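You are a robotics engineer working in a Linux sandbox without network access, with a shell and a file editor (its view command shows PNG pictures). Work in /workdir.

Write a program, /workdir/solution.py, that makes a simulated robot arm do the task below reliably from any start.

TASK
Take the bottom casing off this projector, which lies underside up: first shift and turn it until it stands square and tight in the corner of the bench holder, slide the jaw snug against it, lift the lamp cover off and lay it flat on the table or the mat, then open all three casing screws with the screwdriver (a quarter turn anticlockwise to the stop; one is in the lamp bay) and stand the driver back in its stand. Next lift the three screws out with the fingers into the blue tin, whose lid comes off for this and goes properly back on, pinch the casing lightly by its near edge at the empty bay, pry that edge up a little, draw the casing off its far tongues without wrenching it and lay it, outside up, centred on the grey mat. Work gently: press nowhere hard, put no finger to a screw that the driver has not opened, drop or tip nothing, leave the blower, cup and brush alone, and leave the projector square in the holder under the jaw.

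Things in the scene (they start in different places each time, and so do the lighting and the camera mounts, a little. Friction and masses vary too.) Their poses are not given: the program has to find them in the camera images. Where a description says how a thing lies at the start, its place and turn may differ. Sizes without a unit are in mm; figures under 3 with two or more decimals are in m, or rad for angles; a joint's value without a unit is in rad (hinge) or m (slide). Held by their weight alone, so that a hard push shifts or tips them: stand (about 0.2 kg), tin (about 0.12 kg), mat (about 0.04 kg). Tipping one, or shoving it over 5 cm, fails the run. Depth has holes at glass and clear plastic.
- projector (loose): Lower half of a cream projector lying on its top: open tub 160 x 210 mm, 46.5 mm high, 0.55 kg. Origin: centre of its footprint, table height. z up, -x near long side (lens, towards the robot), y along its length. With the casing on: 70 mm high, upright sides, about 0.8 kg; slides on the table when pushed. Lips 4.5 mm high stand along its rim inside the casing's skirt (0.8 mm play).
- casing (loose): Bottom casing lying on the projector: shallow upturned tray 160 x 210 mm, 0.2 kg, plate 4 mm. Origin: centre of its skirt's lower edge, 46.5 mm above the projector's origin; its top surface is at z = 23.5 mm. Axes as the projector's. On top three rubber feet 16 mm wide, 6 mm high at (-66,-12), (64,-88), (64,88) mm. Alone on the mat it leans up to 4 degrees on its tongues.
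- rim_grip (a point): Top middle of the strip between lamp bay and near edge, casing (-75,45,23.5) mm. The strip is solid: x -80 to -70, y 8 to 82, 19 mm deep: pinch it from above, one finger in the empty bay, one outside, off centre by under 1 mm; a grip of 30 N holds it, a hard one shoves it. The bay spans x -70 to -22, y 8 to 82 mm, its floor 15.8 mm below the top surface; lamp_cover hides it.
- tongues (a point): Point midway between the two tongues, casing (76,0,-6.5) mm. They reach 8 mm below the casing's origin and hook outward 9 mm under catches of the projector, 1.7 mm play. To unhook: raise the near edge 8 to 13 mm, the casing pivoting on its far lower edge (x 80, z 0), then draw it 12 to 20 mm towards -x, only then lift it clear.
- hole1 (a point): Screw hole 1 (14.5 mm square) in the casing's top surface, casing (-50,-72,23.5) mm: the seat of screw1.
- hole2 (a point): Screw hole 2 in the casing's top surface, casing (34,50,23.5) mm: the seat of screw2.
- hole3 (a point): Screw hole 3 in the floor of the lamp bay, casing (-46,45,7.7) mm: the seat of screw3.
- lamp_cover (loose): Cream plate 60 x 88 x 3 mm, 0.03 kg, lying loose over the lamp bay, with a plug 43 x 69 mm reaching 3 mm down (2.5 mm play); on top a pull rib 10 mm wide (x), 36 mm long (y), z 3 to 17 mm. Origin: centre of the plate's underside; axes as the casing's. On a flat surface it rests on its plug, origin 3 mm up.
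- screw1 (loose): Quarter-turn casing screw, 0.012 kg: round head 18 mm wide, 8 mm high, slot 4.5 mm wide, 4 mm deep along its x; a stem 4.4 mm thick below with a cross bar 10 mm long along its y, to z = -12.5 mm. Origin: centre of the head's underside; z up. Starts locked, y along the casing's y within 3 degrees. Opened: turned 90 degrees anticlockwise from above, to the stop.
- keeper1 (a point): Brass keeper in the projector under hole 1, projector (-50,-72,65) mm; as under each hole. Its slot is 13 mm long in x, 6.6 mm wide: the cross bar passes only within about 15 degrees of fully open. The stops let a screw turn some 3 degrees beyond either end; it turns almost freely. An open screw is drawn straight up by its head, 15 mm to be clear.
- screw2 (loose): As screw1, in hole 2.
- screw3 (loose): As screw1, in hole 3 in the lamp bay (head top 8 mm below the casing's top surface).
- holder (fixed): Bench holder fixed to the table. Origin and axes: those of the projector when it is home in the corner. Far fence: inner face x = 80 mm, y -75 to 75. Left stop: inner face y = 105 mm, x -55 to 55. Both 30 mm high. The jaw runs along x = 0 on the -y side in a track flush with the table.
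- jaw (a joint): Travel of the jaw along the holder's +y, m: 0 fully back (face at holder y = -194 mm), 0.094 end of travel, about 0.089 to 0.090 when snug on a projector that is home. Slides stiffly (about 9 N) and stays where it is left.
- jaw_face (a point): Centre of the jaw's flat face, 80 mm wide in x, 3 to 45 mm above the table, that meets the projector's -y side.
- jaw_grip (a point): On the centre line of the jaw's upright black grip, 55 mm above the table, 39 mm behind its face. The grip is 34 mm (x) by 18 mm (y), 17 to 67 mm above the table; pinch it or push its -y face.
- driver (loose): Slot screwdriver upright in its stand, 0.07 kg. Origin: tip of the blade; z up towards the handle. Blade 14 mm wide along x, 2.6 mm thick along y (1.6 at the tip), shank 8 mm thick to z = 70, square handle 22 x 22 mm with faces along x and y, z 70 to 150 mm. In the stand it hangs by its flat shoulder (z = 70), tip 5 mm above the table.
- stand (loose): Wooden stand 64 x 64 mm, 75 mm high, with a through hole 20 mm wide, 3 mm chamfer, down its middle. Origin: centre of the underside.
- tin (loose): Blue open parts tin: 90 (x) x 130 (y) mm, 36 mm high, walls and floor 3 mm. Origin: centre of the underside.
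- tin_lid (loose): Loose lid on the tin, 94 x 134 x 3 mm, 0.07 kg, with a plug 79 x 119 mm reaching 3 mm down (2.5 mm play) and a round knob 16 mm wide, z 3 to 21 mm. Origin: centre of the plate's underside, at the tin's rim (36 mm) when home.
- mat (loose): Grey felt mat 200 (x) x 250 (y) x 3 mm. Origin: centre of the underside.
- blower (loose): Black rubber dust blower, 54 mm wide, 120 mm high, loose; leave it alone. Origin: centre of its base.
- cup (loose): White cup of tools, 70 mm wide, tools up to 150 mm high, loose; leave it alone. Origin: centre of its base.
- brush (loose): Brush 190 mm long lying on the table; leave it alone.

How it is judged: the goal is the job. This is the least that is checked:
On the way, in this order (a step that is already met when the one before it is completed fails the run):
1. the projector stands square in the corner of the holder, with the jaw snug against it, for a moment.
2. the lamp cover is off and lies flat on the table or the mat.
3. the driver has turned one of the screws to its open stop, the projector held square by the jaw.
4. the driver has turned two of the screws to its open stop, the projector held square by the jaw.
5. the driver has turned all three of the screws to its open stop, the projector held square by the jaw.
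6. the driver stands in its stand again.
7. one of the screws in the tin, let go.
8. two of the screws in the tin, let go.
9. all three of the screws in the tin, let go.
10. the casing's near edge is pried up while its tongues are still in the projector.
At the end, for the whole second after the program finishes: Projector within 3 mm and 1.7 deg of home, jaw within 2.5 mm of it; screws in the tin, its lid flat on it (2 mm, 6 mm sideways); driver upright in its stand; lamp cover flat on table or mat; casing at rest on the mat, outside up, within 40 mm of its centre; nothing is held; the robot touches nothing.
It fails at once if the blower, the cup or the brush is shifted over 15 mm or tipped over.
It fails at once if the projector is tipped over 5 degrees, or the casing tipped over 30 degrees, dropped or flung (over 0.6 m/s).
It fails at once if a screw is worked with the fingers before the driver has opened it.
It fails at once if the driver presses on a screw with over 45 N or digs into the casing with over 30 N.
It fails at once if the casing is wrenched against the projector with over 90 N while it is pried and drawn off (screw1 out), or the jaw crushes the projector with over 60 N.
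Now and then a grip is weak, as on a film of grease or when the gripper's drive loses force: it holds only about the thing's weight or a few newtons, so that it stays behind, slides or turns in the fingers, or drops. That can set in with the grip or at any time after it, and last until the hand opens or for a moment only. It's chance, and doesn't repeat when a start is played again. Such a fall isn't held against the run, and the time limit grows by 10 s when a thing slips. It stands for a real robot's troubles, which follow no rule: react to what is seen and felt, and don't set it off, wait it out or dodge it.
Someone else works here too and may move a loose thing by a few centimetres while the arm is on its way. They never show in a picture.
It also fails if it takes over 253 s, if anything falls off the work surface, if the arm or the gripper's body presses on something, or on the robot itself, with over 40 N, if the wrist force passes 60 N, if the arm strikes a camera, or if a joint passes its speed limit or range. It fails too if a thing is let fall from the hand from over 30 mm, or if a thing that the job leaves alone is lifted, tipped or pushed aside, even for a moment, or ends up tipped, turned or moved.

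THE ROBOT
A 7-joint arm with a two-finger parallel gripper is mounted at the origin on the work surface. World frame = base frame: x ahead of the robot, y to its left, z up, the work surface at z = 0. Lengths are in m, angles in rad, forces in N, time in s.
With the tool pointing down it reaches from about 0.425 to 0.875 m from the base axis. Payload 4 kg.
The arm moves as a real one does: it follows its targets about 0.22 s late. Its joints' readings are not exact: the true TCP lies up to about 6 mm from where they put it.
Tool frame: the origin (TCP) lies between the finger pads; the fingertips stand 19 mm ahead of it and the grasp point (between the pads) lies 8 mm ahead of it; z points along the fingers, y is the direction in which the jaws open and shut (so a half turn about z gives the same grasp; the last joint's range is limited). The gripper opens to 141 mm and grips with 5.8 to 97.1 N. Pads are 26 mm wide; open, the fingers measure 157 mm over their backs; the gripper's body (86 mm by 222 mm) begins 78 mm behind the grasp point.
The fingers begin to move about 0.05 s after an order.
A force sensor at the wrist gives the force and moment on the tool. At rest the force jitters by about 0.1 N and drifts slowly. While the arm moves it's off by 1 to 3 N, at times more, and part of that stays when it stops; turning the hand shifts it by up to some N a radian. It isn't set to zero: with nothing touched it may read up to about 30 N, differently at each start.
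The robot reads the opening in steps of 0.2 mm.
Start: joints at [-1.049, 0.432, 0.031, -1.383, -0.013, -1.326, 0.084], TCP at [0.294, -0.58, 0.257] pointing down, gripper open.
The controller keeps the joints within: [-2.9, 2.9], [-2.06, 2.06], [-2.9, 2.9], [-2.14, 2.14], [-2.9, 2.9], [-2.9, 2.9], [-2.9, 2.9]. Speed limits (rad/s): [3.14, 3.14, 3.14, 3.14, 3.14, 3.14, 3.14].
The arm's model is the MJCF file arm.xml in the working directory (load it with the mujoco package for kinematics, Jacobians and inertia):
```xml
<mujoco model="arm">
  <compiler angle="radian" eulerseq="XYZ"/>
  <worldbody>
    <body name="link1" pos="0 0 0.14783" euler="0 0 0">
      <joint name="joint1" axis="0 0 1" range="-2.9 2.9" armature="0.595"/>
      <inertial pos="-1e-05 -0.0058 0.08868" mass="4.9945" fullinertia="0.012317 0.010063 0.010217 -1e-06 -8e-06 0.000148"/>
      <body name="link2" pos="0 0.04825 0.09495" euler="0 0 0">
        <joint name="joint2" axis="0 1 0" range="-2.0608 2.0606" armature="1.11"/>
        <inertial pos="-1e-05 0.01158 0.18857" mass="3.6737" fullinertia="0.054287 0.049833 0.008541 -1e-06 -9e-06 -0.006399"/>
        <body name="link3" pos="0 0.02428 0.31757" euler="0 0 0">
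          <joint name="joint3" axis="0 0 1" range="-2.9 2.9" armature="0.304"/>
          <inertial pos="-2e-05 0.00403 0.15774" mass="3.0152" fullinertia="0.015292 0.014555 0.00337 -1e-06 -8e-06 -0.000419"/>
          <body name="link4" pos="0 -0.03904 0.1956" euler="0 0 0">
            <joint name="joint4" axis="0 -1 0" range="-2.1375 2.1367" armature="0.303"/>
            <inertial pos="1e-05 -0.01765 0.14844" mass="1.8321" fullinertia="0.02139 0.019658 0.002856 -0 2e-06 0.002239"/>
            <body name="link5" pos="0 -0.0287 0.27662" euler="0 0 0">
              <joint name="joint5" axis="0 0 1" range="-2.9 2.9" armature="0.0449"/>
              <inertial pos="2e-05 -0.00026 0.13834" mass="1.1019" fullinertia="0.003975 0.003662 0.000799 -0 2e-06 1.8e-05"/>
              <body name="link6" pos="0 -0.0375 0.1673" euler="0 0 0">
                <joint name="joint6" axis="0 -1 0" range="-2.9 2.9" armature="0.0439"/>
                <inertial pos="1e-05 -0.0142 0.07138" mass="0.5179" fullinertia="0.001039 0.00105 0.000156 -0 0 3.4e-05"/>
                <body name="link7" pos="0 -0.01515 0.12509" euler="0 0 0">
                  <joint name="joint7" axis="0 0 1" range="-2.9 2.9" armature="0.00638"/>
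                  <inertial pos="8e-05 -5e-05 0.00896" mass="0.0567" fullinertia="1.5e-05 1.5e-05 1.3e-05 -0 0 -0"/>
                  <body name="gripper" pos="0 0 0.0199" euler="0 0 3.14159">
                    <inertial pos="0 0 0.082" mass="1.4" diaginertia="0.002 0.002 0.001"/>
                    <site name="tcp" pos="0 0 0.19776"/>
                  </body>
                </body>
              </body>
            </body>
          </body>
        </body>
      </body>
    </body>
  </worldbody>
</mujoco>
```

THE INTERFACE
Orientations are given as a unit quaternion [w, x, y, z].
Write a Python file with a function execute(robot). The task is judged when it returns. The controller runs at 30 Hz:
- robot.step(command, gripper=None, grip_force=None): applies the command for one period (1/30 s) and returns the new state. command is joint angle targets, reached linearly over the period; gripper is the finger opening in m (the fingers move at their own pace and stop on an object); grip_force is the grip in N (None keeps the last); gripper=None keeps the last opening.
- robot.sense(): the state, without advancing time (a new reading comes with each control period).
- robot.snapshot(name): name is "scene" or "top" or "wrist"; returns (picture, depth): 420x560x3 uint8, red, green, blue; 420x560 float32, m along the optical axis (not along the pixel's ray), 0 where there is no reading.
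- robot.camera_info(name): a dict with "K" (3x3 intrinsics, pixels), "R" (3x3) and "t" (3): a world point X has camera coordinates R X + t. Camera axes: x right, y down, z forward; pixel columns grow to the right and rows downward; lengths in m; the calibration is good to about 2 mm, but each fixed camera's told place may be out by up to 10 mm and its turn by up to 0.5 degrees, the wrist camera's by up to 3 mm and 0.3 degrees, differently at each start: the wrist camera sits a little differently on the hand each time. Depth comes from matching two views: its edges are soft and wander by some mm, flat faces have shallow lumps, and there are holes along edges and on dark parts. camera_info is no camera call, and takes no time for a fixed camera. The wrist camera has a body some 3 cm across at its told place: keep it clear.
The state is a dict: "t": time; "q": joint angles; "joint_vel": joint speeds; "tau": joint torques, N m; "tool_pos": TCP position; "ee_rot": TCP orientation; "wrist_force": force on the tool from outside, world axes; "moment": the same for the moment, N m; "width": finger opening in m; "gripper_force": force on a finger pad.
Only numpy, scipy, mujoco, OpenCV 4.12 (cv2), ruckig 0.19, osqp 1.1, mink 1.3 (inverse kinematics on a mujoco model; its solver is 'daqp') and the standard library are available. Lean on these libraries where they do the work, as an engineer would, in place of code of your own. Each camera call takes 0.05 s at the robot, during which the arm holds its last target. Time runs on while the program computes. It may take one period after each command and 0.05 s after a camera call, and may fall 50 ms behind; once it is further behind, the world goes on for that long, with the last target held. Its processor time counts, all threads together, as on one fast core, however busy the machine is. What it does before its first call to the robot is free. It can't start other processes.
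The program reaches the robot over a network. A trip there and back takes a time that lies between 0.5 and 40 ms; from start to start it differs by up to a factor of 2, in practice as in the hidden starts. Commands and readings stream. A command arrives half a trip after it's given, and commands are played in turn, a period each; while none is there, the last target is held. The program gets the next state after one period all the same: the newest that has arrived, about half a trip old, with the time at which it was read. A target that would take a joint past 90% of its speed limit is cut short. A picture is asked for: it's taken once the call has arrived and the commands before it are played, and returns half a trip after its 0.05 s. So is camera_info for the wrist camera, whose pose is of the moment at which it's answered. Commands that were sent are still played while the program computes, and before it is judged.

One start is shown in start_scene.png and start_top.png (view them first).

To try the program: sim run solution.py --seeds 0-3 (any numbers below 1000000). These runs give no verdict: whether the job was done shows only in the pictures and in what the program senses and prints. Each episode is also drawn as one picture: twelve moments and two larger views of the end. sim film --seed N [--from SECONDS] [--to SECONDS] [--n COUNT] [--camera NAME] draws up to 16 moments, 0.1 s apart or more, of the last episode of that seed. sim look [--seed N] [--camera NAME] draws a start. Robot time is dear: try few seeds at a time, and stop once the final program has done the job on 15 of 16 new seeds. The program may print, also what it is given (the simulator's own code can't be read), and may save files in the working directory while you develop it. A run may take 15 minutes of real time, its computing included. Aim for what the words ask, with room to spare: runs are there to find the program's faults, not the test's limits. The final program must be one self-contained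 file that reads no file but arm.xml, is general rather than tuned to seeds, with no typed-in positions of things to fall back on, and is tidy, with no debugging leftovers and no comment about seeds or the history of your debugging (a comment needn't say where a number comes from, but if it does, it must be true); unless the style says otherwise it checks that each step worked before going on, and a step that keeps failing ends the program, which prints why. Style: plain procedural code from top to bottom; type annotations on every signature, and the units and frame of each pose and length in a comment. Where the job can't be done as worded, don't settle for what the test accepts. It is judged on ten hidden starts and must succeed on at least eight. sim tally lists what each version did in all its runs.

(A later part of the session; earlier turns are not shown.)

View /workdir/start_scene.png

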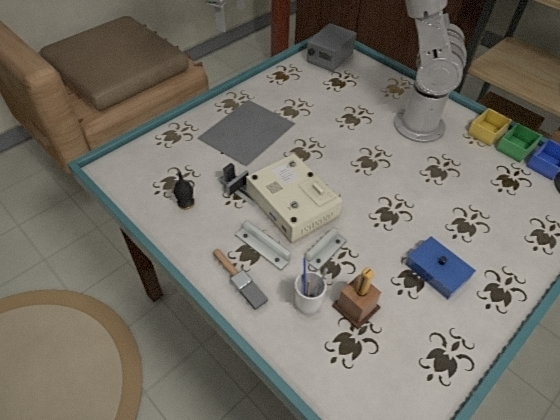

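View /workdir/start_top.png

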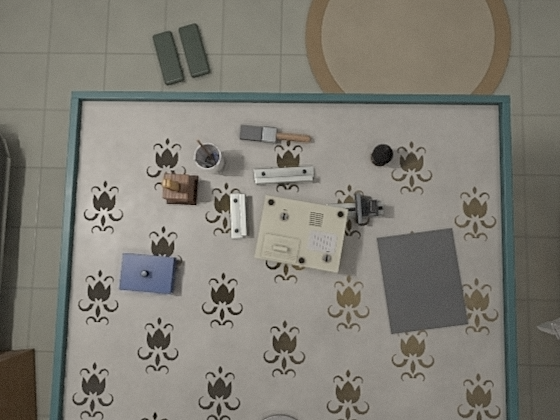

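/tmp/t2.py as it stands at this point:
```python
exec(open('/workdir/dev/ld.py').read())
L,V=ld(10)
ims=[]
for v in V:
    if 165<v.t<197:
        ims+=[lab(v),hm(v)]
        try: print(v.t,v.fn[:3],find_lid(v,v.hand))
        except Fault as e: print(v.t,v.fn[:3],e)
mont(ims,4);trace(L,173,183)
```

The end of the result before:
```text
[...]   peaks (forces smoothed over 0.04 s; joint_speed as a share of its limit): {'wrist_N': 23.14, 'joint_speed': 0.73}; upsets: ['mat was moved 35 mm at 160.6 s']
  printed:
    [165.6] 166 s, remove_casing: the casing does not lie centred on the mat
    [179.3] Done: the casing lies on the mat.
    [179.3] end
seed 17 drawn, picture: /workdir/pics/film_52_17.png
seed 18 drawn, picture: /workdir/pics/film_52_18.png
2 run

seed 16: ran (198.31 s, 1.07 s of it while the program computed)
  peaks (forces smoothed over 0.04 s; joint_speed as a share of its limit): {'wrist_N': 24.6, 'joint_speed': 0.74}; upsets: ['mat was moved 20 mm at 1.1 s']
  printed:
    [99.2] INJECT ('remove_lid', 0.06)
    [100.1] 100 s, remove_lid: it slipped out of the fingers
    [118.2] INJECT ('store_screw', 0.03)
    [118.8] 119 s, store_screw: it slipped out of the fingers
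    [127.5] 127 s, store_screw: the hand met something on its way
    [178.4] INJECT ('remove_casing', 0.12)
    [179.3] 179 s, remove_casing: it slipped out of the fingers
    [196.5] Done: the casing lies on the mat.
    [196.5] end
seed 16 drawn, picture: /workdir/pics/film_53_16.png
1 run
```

```bash
cd /workdir && cat > /tmp/t2.py <<'E'
exec(open('/workdir/dev/ld.py').read())
ims=[]
L,V=ld(10)
for v in V:
    if 166<v.t<170: ims+=[lab(v),hm(v)]
L,V=ld(17)
for v in V:
    if 134<v.t<157:
        ims+=[lab(v),hm(v)]
        try: print(v.t,v.fn[:3],find_lid(v,v.hand))
        except Fault as e: print(v.t,v.fn[:3],find_tin(v,v.hand))
mont(ims,4);trace(L,138,158)
for x in L:
    if 143.5<x['t']<144.4: print(round(x['t'],2),x['fn'][:4],x['cmd'],x['wrist_force'],x['q'][3])
E
python /tmp/t2.py
```

View /workdir/pics/m.png

View /workdir/pics/p.png

```text
138.9667 ['sight', 'sight_lid', 'replace_lid'] [0.3699 0.3523 0.0058 0.0489 0.0013 0.001 ]
146.2167 ['sight', 'replace_lid', 'attempt'] [0.6419 0.2995 0.0359 0.0509 0.     0.    ]
150.9583 ['sight', 'sight_lid', 'replace_lid'] [ 0.6425  0.3017  0.0405  0.0422 -0.0006  0.037 ]
152.4667 ['sight', 'sight_lid', 'replace_lid'] [ 0.6426  0.3016  0.0403  0.043  -0.0006  0.0361]
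143.52 ['move', 'go', 'travel', 'sight'] [0.5628 0.2963 0.176  0.0488 0.     0.    ] [ 6.8652  1.4477 -4.0823] -1.6125091117841885
143.55 ['move', 'go', 'travel', 'sight'] [0.5656 0.2955 0.176  0.0488 0.     0.    ] [ 6.5093  1.4312 -4.1438] -1.5978606420755244
143.58 ['move', 'go', 'travel', 'sight'] [0.567  0.2951 0.176  0.0488 0.     0.    ] [ 5.5588  0.2768 -3.0755] -1.5834829397144785
143.62 ['move', 'go', 'travel', 'sight'] [0.5674 0.295  0.176  0.0488 0.     0.    ] [ 6.5877  0.5628 -3.3381] -1.5697872390549392
143.65 ['move', 'go', 'travel', 'sight'] [0.5674 0.295  0.176  0.0488 0.     0.    ] [ 8.3382  2.4078 -1.3601] -1.556870747943506
143.68 ['move', 'go', 'travel', 'sight'] [0.5674 0.295  0.1759 0.0488 0.     0.    ] [ 7.8764  1.6323 -2.6678] -1.5457393098385306
143.72 ['move', 'go', 'travel', 'sight'] [0.5674 0.295  0.1752 0.0488 0.     0.    ] [ 8.6918  0.533  -2.9467] -1.5363293925338604
143.75 ['move', 'go', 'travel', 'sight'] [0.5674 0.295  0.1733 0.0488 0.     0.    ] [ 8.6539 -0.253  -3.4314] -1.5289648697143077
143.78 ['move', 'go', 'travel', 'sight'] [0.5674 0.295  0.1699 0.0488 0.     0.    ] [ 9.0958 -1.662  -2.9207] -1.5232264510657219
143.82 ['move', 'go', 'travel', 'sight'] [0.5674 0.295  0.165  0.0488 0.     0.    ] [ 8.6964  0.3157 -2.434 ] -1.5191569006844847
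143.85 ['move', 'go', 'travel', 'sight'] [0.5674 0.295  0.1585 0.0488 0.     0.    ] [ 8.0521  0.2174 -2.4179] -1.516811302559876
143.88 ['move', 'go', 'travel', 'sight'] [0.5674 0.295  0.151  0.0488 0.     0.    ] [ 8.4475 -0.2196 -2.4725] -1.515663289261075
143.92 ['move', 'go', 'travel', 'sight'] [0.5674 0.295  0.143  0.0488 0.     0.    ] [ 8.0408 -0.3221 -2.8297] -1.5156484607186989
143.95 ['move', 'go', 'travel', 'sight'] [0.5674 0.295  0.1351 0.0488 0.     0.    ] [ 7.1131  0.4985 -2.6678] -1.5155403841146349
143.98 ['move', 'go', 'travel', 'sight'] [0.5674 0.295  0.1279 0.0488 0.     0.    ] [ 6.5909  1.5383 -1.6287] -1.5167926433290657
144.02 ['move', 'go', 'travel', 'sight'] [0.5674 0.295  0.122  0.0488 0.     0.    ] [ 6.1849  2.446  -1.5533] -1.5198580108300483
144.05 ['move', 'go', 'travel', 'sight'] [0.5674 0.295  0.1176 0.0488 0.     0.    ] [6.2388 1.5646 1.5024] -1.5245738299241938
144.08 ['move', 'go', 'travel', 'sight'] [0.5674 0.295  0.1148 0.0488 0.     0.    ] [7.5368 0.6342 1.7525] -1.5298792424858234
144.12 ['move', 'go', 'travel', 'sight'] [0.5674 0.295  0.1134 0.0488 0.     0.    ] [7.5227 1.5332 9.3742] -1.5355873582981892
144.15 ['move', 'go', 'travel', 'sight'] [0.5674 0.295  0.113  0.0488 0.     0.    ] [ 8.1153  1.7269 16.128 ] -1.540035089996899
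144.18 ['stop', 'move', 'go', 'travel'] [0.5682 0.2985 0.1461 0.0465 0.     0.    ] [ 7.5808  1.5881 12.9018] -1.5446727721511857
144.22 ['move', 'go', 'travel', 'sight'] [0.5682 0.2985 0.1462 0.0465 0.     0.    ] [12.8023  2.087  -1.8735] -1.5509686137558407
144.25 ['stop', 'move', 'go', 'travel'] [0.571  0.2982 0.1358 0.0436 0.     0.    ] [ 9.8535  0.1513 -7.1174] -1.557009160563324
144.28 ['move', 'go', 'travel', 'sight'] [0.571  0.2982 0.1359 0.0436 0.     0.    ] [  9.4894  -0.9761 -10.263 ] -1.5596962262736203
144.32 ['move', 'go', 'travel', 'sight'] [0.571  0.2982 0.1366 0.0436 0.     0.    ] [ 7.1986 -0.4399 -4.2073] -1.5587467037025624
144.35 ['move', 'go', 'travel', 'sight'] [0.571  0.2982 0.1385 0.0436 0.     0.    ] [ 8.4003  0.9057 -0.7884] -1.5552902837085347
144.38 ['move', 'go', 'travel', 'sight'] [0.571  0.2982 0.1419 0.0436 0.     0.    ] [ 7.6501  1.4117 -4.8153] -1.5531815787649115
```

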